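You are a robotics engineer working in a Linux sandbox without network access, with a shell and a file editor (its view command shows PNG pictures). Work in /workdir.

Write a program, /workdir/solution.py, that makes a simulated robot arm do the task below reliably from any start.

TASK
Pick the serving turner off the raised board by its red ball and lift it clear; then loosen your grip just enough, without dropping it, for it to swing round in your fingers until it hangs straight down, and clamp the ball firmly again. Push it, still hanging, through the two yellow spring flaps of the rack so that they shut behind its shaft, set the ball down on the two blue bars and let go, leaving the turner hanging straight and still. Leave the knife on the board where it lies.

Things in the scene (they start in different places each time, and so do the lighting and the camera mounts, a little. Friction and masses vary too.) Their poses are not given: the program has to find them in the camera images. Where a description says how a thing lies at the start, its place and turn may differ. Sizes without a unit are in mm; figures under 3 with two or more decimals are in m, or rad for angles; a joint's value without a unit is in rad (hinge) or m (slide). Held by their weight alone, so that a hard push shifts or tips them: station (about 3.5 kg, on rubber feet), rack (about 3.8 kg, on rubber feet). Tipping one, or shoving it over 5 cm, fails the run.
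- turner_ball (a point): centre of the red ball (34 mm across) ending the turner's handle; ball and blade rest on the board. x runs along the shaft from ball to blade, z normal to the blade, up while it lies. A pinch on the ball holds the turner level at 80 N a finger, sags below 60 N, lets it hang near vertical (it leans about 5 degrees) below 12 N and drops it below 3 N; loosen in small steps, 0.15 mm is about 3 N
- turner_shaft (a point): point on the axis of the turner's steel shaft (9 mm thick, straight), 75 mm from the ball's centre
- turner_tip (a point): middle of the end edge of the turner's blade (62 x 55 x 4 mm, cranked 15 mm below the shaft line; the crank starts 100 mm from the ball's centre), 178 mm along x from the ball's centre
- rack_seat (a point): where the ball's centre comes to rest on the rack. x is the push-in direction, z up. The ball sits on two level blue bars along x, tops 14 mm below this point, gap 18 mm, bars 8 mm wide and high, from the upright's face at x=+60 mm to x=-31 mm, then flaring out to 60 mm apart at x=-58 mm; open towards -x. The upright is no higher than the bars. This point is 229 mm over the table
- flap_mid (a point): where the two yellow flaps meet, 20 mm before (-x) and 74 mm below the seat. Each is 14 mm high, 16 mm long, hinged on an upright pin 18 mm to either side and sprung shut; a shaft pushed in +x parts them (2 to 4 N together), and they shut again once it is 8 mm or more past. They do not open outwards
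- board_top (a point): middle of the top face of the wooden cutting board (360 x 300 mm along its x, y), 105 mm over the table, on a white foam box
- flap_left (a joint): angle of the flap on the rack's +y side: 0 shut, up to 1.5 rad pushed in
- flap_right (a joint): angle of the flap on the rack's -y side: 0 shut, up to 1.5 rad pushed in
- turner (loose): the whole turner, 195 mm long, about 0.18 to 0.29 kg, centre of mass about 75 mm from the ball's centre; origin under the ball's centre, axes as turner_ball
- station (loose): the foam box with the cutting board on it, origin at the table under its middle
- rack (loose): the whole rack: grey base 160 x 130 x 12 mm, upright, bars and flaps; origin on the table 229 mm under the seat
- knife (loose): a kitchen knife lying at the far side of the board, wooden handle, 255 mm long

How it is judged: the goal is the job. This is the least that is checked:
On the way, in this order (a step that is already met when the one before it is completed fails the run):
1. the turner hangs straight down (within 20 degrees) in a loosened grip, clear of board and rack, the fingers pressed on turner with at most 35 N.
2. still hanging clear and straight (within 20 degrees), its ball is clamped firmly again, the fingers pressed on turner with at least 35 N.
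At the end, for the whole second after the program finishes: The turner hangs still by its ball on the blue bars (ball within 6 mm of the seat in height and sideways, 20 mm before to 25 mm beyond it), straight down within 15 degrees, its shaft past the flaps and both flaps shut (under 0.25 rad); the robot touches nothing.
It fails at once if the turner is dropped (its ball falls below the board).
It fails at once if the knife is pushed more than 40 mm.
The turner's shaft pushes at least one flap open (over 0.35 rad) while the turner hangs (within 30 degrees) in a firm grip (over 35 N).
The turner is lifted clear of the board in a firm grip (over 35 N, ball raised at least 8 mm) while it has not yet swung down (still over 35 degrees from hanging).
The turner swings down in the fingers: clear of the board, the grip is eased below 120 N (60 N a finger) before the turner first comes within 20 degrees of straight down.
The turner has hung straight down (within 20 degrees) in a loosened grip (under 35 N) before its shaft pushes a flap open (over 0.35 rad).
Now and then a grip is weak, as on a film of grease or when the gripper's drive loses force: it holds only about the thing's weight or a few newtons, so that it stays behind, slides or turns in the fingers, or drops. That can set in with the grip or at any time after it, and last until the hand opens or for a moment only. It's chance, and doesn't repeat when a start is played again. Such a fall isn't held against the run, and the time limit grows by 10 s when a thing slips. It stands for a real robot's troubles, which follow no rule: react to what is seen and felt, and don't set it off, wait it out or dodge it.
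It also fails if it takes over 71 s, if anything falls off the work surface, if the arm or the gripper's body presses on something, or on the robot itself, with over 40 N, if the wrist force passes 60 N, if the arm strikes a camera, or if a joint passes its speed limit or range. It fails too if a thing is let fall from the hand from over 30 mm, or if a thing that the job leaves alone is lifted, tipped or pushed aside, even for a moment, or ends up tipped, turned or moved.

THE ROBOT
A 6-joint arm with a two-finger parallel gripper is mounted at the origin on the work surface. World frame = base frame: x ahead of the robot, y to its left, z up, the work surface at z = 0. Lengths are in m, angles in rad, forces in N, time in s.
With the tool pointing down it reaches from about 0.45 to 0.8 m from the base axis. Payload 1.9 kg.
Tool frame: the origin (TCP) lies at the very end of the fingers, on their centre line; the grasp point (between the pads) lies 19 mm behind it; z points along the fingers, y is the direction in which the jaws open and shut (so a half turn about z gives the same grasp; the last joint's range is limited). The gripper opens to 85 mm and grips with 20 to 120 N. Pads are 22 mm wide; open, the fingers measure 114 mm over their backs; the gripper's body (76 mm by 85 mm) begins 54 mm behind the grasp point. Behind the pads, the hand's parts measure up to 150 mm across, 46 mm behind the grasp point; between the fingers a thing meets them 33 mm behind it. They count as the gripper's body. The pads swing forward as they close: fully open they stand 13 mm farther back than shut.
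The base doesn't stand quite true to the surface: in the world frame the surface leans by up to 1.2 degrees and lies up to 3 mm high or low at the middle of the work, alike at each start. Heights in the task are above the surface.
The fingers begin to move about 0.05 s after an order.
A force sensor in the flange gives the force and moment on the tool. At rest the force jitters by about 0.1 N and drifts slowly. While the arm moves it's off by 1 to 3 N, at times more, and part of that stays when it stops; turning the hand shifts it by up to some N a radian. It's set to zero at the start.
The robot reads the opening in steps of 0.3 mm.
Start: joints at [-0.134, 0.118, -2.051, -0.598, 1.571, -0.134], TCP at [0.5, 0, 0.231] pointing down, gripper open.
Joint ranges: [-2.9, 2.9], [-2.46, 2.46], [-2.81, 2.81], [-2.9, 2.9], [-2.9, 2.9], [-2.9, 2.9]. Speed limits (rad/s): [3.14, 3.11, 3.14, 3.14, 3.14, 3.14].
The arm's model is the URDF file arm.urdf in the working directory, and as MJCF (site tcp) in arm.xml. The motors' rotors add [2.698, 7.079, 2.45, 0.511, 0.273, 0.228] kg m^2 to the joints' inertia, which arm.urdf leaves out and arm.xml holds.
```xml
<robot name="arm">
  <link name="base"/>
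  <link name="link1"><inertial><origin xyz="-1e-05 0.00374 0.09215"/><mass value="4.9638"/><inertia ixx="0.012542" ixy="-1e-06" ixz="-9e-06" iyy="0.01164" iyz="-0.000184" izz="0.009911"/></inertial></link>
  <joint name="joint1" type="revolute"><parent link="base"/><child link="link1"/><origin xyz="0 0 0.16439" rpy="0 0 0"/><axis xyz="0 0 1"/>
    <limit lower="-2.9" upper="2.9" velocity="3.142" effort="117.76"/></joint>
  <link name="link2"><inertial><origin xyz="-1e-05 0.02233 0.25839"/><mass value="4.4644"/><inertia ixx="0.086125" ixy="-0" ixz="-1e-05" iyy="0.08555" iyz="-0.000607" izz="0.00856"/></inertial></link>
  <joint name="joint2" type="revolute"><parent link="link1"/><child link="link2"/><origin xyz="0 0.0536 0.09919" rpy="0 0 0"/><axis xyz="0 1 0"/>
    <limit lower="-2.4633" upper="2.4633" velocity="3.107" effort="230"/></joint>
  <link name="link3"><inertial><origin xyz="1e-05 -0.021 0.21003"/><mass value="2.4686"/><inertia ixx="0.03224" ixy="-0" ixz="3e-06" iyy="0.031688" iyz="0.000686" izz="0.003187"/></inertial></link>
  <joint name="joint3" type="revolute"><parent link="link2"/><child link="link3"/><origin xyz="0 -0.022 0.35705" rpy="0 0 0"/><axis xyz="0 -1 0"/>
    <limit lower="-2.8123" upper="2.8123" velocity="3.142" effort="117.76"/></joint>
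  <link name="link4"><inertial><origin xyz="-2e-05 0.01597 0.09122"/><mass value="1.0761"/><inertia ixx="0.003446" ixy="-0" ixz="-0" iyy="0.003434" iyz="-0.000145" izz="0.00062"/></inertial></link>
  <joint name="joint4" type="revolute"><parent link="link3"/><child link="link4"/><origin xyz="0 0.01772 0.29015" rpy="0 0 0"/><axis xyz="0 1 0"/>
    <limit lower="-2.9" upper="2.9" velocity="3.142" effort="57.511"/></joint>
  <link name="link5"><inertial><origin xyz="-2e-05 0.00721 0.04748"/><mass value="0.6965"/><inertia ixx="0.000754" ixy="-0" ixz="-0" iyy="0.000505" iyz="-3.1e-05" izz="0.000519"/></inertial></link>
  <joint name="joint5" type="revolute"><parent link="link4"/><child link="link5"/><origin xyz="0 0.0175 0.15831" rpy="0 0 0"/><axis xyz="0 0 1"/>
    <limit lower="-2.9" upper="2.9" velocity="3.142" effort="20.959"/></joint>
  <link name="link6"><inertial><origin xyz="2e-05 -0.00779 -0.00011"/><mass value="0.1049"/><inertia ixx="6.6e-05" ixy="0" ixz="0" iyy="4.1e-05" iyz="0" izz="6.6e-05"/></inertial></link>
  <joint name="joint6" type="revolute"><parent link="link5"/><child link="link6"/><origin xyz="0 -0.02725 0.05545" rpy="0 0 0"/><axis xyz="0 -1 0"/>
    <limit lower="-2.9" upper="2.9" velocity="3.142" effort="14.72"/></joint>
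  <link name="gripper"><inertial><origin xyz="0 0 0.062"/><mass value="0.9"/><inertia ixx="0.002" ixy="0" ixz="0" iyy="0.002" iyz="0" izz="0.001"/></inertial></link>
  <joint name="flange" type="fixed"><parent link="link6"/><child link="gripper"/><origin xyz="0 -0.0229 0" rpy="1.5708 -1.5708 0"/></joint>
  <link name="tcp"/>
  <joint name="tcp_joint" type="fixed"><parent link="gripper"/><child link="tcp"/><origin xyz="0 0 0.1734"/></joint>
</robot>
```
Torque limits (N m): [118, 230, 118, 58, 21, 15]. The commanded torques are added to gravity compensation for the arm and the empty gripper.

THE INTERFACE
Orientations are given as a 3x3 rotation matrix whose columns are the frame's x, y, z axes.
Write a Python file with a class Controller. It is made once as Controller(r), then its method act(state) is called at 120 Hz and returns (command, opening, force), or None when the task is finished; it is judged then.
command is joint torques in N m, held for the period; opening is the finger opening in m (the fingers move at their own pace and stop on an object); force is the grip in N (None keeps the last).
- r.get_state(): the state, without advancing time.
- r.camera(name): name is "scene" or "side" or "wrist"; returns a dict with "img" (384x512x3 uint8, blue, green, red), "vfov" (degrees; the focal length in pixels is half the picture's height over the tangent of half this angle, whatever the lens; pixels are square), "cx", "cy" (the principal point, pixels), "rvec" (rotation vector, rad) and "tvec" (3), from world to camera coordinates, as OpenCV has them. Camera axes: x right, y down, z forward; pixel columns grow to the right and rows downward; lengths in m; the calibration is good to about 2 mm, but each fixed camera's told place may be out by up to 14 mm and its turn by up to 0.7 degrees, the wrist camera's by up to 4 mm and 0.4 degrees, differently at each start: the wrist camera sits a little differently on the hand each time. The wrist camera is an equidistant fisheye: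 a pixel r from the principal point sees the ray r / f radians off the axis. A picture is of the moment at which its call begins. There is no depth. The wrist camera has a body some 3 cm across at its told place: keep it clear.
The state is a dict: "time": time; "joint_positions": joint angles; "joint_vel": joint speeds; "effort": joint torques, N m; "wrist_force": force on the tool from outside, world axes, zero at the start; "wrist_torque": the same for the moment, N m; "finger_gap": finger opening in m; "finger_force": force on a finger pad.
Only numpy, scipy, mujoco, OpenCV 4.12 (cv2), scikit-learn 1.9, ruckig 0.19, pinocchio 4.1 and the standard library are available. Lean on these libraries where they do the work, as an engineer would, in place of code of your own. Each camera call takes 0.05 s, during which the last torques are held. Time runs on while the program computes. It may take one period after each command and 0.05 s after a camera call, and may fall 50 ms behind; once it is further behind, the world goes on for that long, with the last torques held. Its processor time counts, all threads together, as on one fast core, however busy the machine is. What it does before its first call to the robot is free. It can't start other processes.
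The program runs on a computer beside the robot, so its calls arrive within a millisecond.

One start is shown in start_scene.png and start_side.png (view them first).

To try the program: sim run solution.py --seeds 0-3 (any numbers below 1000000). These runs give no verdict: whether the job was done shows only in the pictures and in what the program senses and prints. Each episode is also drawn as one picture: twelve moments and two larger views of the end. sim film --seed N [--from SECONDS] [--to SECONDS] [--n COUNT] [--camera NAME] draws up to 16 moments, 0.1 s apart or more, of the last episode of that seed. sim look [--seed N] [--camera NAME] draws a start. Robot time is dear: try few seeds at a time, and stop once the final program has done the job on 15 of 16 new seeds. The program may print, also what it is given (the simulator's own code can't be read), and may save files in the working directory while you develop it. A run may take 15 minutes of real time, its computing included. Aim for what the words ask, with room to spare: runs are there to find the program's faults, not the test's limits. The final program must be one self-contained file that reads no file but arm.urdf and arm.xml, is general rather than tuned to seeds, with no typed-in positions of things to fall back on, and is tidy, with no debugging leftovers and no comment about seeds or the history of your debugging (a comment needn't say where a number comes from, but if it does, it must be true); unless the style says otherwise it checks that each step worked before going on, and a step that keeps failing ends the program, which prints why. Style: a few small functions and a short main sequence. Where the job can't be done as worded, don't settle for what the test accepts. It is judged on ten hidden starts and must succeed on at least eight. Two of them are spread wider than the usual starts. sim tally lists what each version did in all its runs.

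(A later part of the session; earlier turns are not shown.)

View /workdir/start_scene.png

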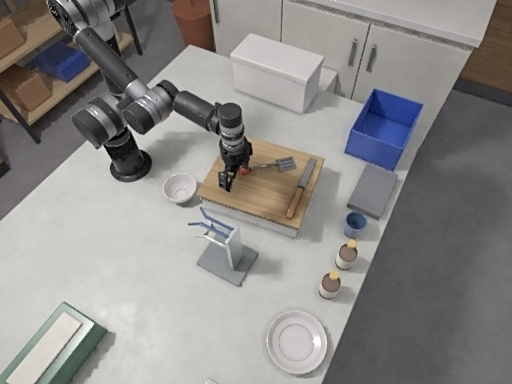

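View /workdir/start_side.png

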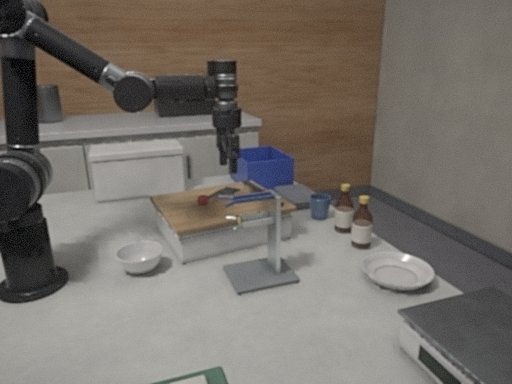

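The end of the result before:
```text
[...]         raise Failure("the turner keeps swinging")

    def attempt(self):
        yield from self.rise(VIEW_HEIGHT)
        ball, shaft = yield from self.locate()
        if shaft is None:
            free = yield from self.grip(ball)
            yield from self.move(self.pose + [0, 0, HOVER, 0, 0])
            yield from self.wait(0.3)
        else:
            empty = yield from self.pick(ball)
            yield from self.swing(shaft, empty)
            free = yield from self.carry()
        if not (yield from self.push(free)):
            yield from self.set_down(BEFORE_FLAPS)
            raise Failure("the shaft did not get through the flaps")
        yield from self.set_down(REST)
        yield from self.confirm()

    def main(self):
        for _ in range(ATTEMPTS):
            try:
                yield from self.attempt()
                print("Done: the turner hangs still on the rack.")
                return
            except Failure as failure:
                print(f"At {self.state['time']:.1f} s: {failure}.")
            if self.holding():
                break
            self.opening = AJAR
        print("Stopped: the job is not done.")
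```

```bash
cd /workdir; sim run solution.py --seeds 100-107
```

```text
seed 100: ran (39.67 s)
  peaks (forces smoothed over 0.04 s; joint_speed as a share of its limit): {'wrist_N': 12.55, 'joint_speed': 0.69}
  printed:
    Done: the turner hangs still on the rack.
seed 101: ran (37.61 s)
  peaks (forces smoothed over 0.04 s; joint_speed as a share of its limit): {'wrist_N': 13.03, 'joint_speed': 0.71}
  printed:
    Done: the turner hangs still on the rack.
seed 102: ran (40.79 s)
  peaks (forces smoothed over 0.04 s; joint_speed as a share of its limit): {'wrist_N': 13.0, 'joint_speed': 0.71}
  printed:
    Done: the turner hangs still on the rack.
seed 103: ran (38.06 s)
  peaks (forces smoothed over 0.04 s; joint_speed as a share of its limit): {'wrist_N': 12.48, 'joint_speed': 0.7}
  printed:
    Done: the turner hangs still on the rack.
seed 104: ran (38.34 s)
  peaks (forces smoothed over 0.04 s; joint_speed as a share of its limit): {'wrist_N': 12.68, 'joint_speed': 0.68}
  printed:
    Done: the turner hangs still on the rack.
seed 105: ran (37.48 s)
  peaks (forces smoothed over 0.04 s; joint_speed as a share of its limit): {'wrist_N': 12.73, 'joint_speed': 0.68}
  printed:
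    Done: the turner hangs still on the rack.
seed 106: ran (39.18 s)
  peaks (forces smoothed over 0.04 s; joint_speed as a share of its limit): {'wrist_N': 13.33, 'joint_speed': 0.7}
  printed:
    Done: the turner hangs still on the rack.
seed 107: ran (38.88 s)
  peaks (forces smoothed over 0.04 s; joint_speed as a share of its limit): {'wrist_N': 10.78, 'joint_speed': 0.68}
  printed:
    Done: the turner hangs still on the rack.
seed 100 drawn, picture: /workdir/pics/film_32_100.png
seed 101 drawn, picture: /workdir/pics/film_32_101.png
seed 102 drawn, picture: /workdir/pics/film_32_102.png
seed 103 drawn, picture: /workdir/pics/film_32_103.png
seed 104 drawn, picture: /workdir/pics/film_32_104.png
seed 105 drawn, picture: /workdir/pics/film_32_105.png
seed 106 drawn, picture: /workdir/pics/film_32_106.png
seed 107 drawn, picture: /workdir/pics/film_32_107.png
8 run
```

```bash
cd /workdir; cat > ends.py <<'EOF'
import cv2,numpy as np,sys
ims=[cv2.imread(f)[675:] for f in sys.argv[1:]]
ims=[np.hstack([i[100:400,170:450],i[:,600:][60:400,80:560][:300]]) for i in ims]
cv2.imwrite('pics/a.png',np.vstack([np.hstack(ims[i:i+2]) for i in range(0,len(ims),2)]))
EOF
python3 ends.py pics/film_32_10?.png
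```

View /workdir/pics/a.png

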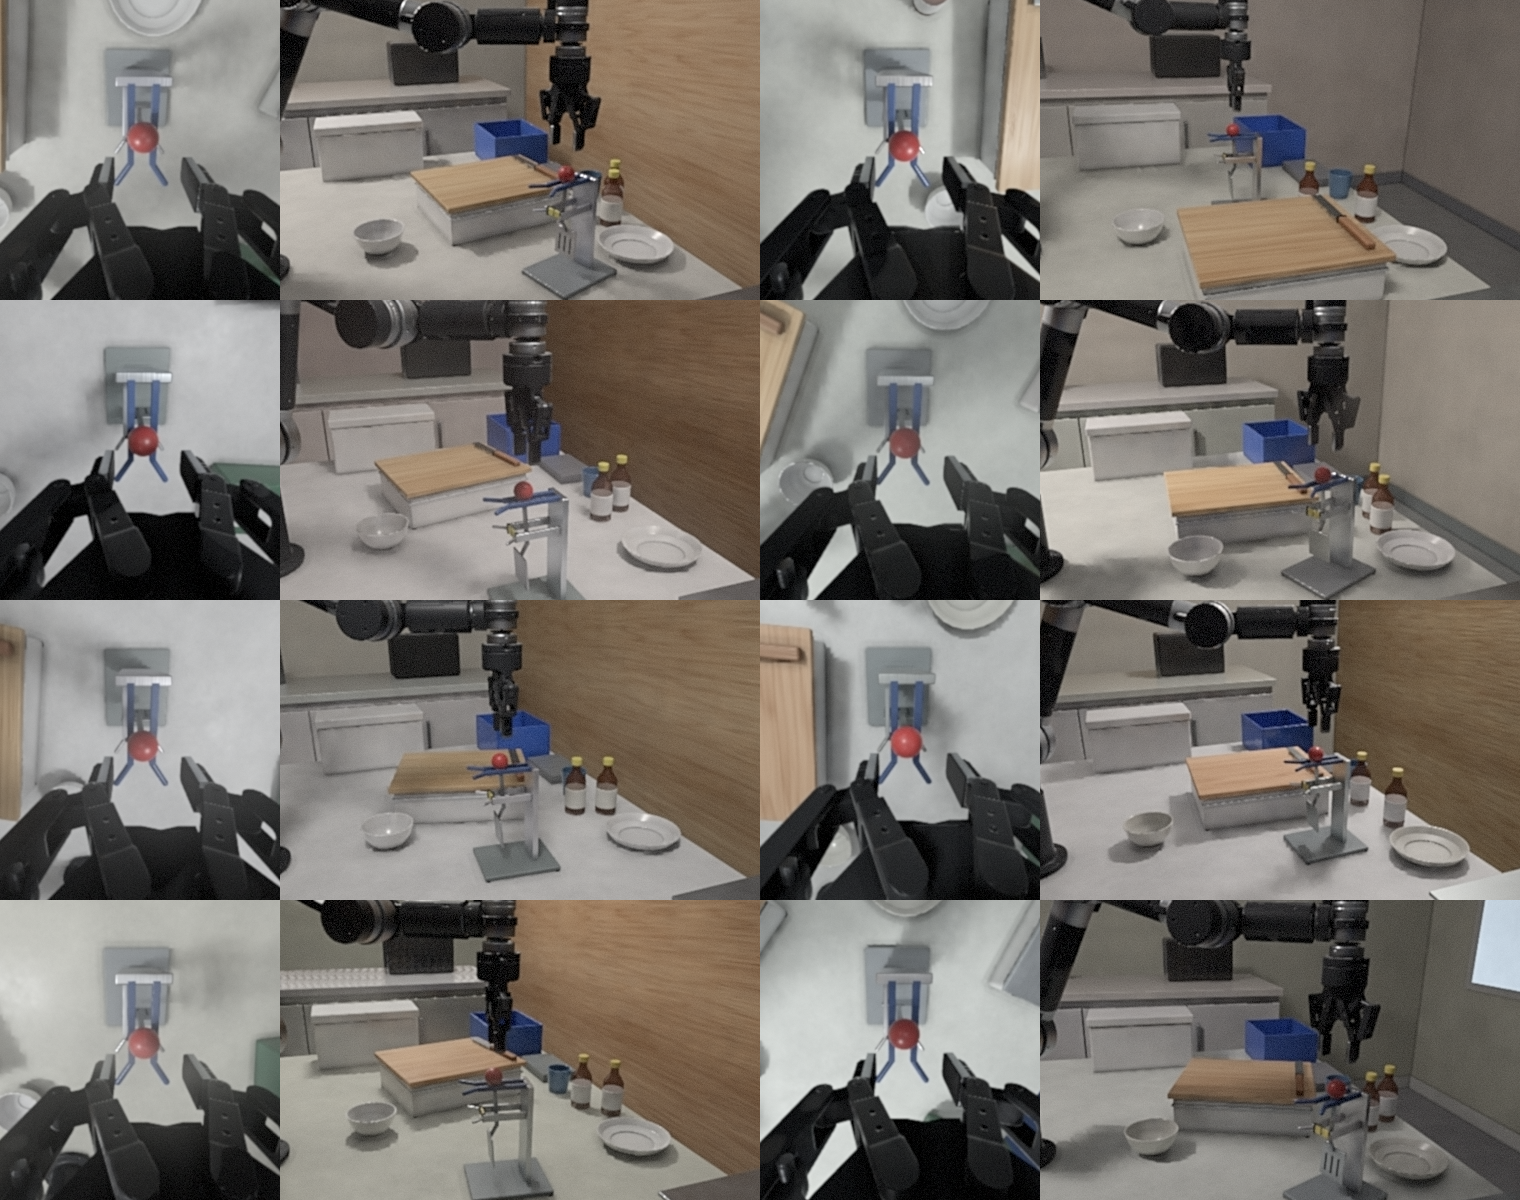

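```bash
cd /workdir; sim run solution.py --seeds 108-115 | tee run2.txt; python3 ends.py $(grep -o '/workdir/pics/film[^ ]*' run2.txt)
```

View /workdir/pics/a.png

```text
seed 108: ran (39.47 s)
  peaks (forces smoothed over 0.04 s; joint_speed as a share of its limit): {'wrist_N': 11.51, 'joint_speed': 0.68}
  printed:
    Done: the turner hangs still on the rack.
seed 109: ran (38.59 s)
  peaks (forces smoothed over 0.04 s; joint_speed as a share of its limit): {'wrist_N': 12.22, 'joint_speed': 0.68}
  printed:
    Done: the turner hangs still on the rack.
seed 110: ran (36.48 s)
  peaks (forces smoothed over 0.04 s; joint_speed as a share of its limit): {'wrist_N': 12.69, 'joint_speed': 0.68}
  printed:
    Done: the turner hangs still on the rack.
seed 111: ran (38.5 s)
  peaks (forces smoothed over 0.04 s; joint_speed as a share of its limit): {'wrist_N': 13.56, 'joint_speed': 0.69}
  printed:
    Done: the turner hangs still on the rack.
seed 112: ran (39.97 s)
  peaks (forces smoothed over 0.04 s; joint_speed as a share of its limit): {'wrist_N': 11.84, 'joint_speed': 0.69}
  printed:
    Done: the turner hangs still on the rack.
seed 113: ran (37.79 s)
  peaks (forces smoothed over 0.04 s; joint_speed as a share of its limit): {'wrist_N': 12.22, 'joint_speed': 0.68}
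  printed:
    Done: the turner hangs still on the rack.
seed 114: ran (36.42 s)
  peaks (forces smoothed over 0.04 s; joint_speed as a share of its limit): {'wrist_N': 13.14, 'joint_speed': 0.69}
  printed:
    Done: the turner hangs still on the rack.
seed 115: ran (40.23 s)
  peaks (forces smoothed over 0.04 s; joint_speed as a share of its limit): {'wrist_N': 12.88, 'joint_speed': 0.68}
  printed:
    Done: the turner hangs still on the rack.
seed 108 drawn, picture: /workdir/pics/film_40_108.png
seed 109 drawn, picture: /workdir/pics/film_40_109.png
seed 110 drawn, picture: /workdir/pics/film_40_110.png
seed 111 drawn, picture: /workdir/pics/film_40_111.png
seed 112 drawn, picture: /workdir/pics/film_40_112.png
seed 113 drawn, picture: /workdir/pics/film_40_113.png
seed 114 drawn, picture: /workdir/pics/film_40_114.png
seed 115 drawn, picture: /workdir/pics/film_40_115.png
8 run
```

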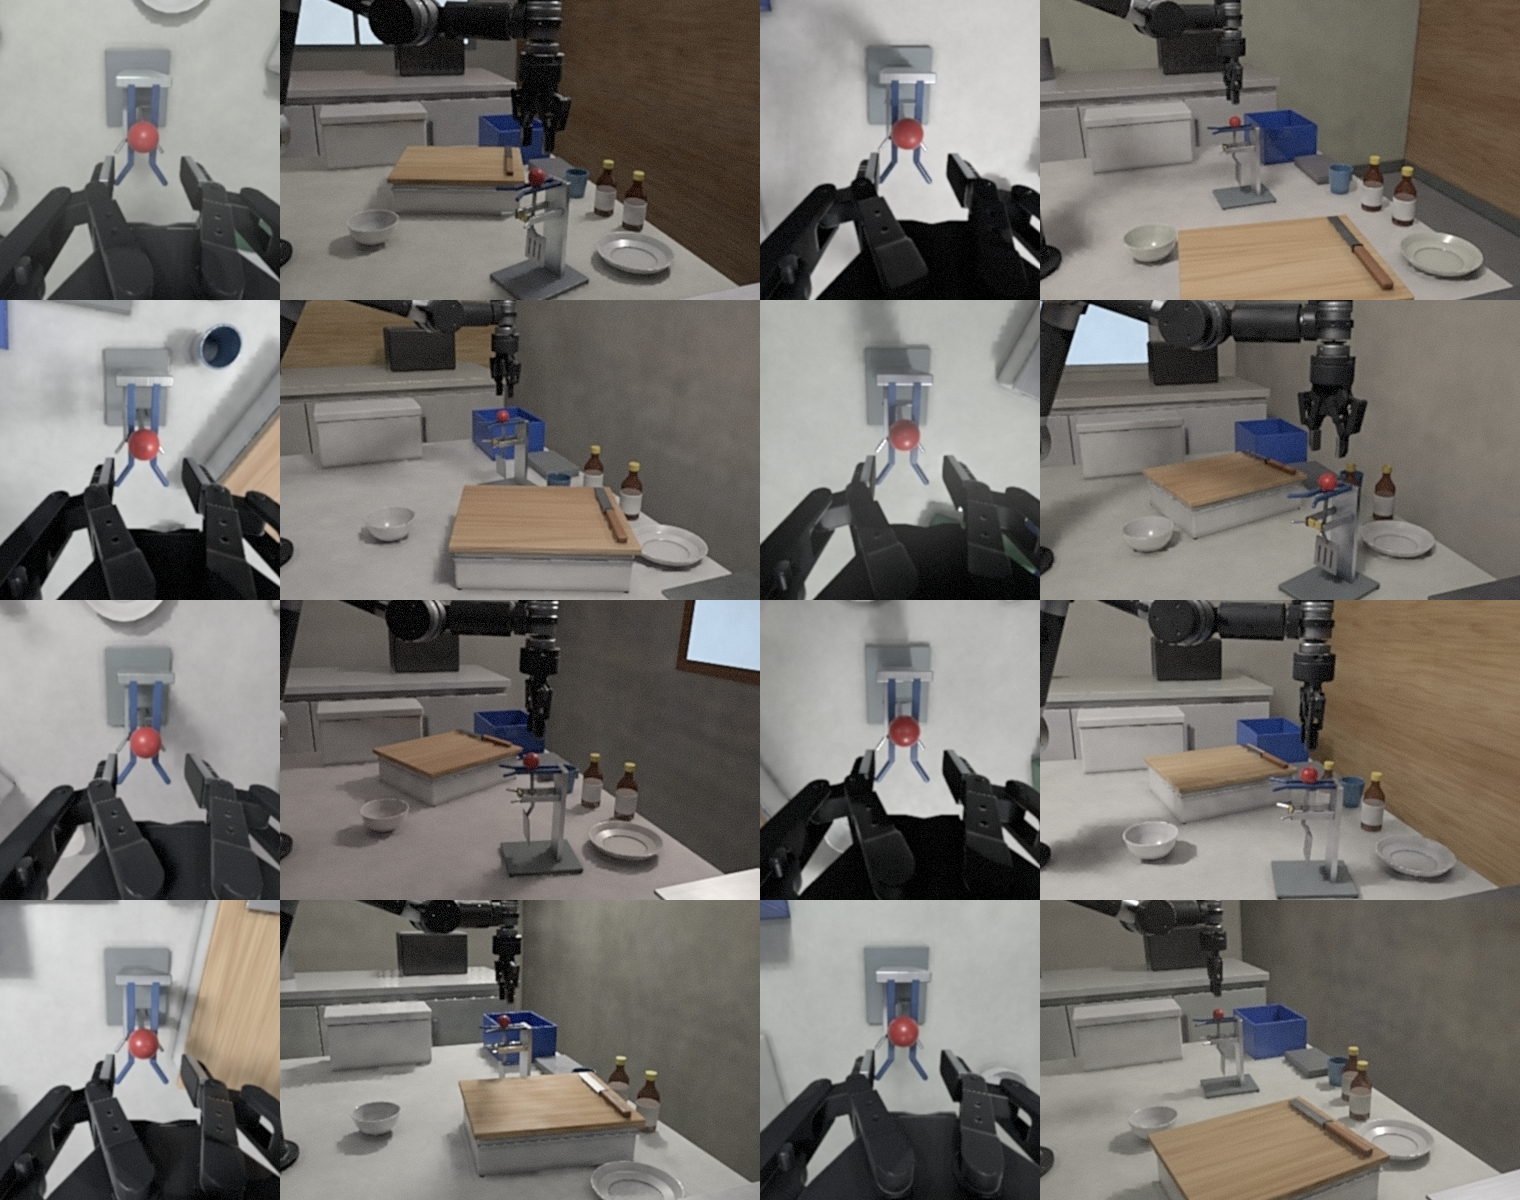

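```bash
cd /workdir; sim film --seed 112 --from 17 --to 25 --n 16 --camera side; sim tally; rm -rf data dev.py fault_*.py hook.py inj.py t.py v.py v2.py sh.py pl.py probe.py ends.py run2.txt __pycache__; cp $(ls -t pics/part* | head -1) pics/a.png; ls
```

View /workdir/pics/a.png

```text
picture: /workdir/pics/part_1_112.png
versions 1-1: 3 runs
version 2, dev.py: 2 runs, on seeds 0-1; peak wrist force 21 N, highest fall 136 mm, largest shift of a thing to be left alone 0 mm
version 3, dev.py: 4 runs, on seeds 0-3; peak wrist force 13 N, highest fall 0 mm, largest shift of a thing to be left alone 0 mm
version 4, dev.py: 4 runs, on seeds 4-7; peak wrist force 14 N, highest fall 0 mm, largest shift of a thing to be left alone 0 mm
version 5, dev.py: 4 runs, on seeds 5,8-10; peak wrist force 14 N, highest fall 0 mm, largest shift of a thing to be left alone 0 mm
version 6, fault_a.py: 1 runs, on seeds 11; peak wrist force 12 N, highest fall 0 mm, largest shift of a thing to be left alone 0 mm
version 7, fault_b.py: 1 runs, on seeds 12; peak wrist force 13 N, highest fall 0 mm, largest shift of a thing to be left alone 0 mm
version 8, fault_c.py: 1 runs, on seeds 13; peak wrist force 14 N, highest fall 139 mm, largest shift of a thing to be left alone 0 mm
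version 9, fault_d.py: 1 runs, on seeds 14; peak wrist force 14 N, highest fall 208 mm, largest shift of a thing to be left alone 0 mm
version 10, fault_a.py: 1 runs, on seeds 15; peak wrist force 13 N, highest fall 0 mm, largest shift of a thing to be left alone 0 mm
version 11, fault_b.py: 1 runs, on seeds 16; peak wrist force 13 N, highest fall 0 mm, largest shift of a thing to be left alone 0 mm
version 12, fault_c.py: 1 runs, on seeds 17; peak wrist force 13 N, highest fall 108 mm, largest shift of a thing to be left alone 0 mm
version 13, solution.py as it stands: 16 runs, on seeds 100-115; peak wrist force 14 N, highest fall 0 mm, largest shift of a thing to be left alone 0 mm
arm.urdf
arm.xml
pics
solution.py
start_scene.png
start_side.png
```

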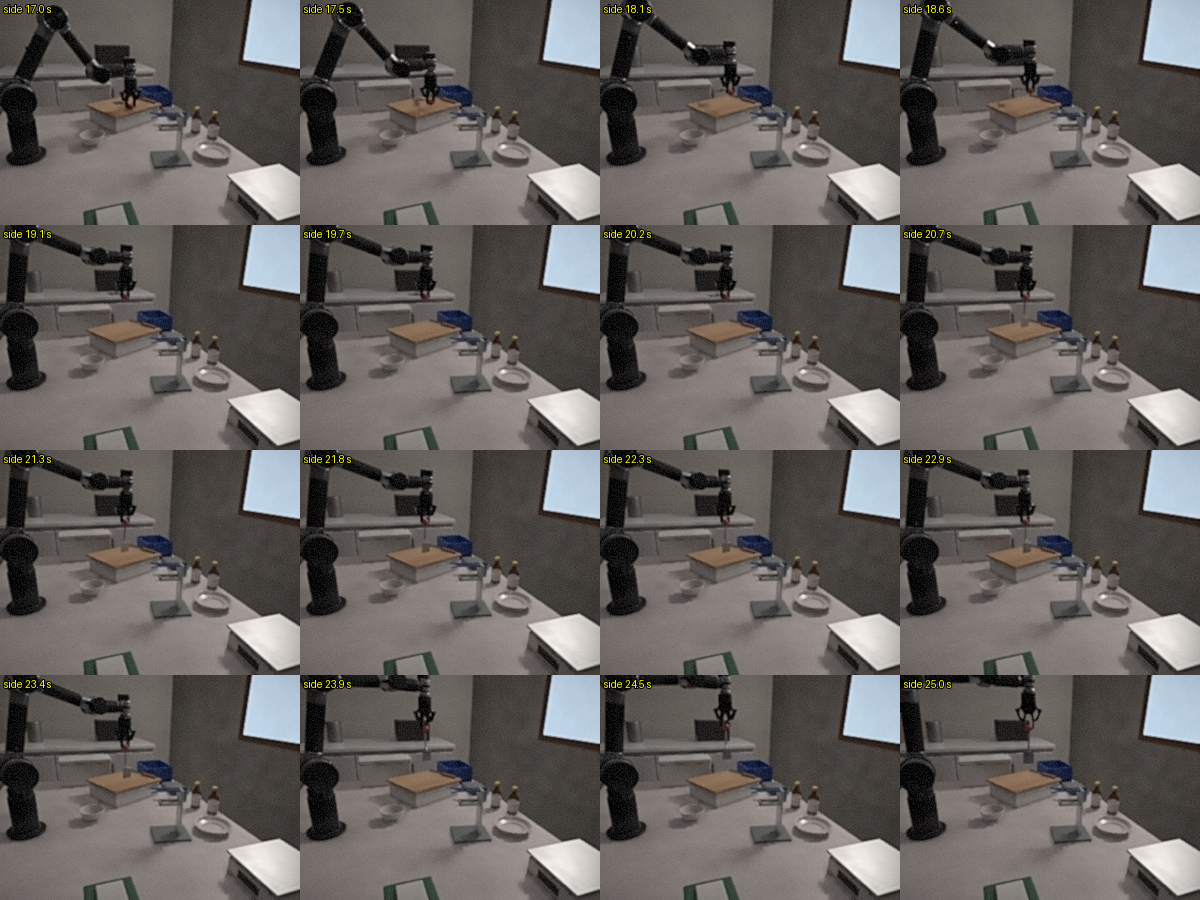

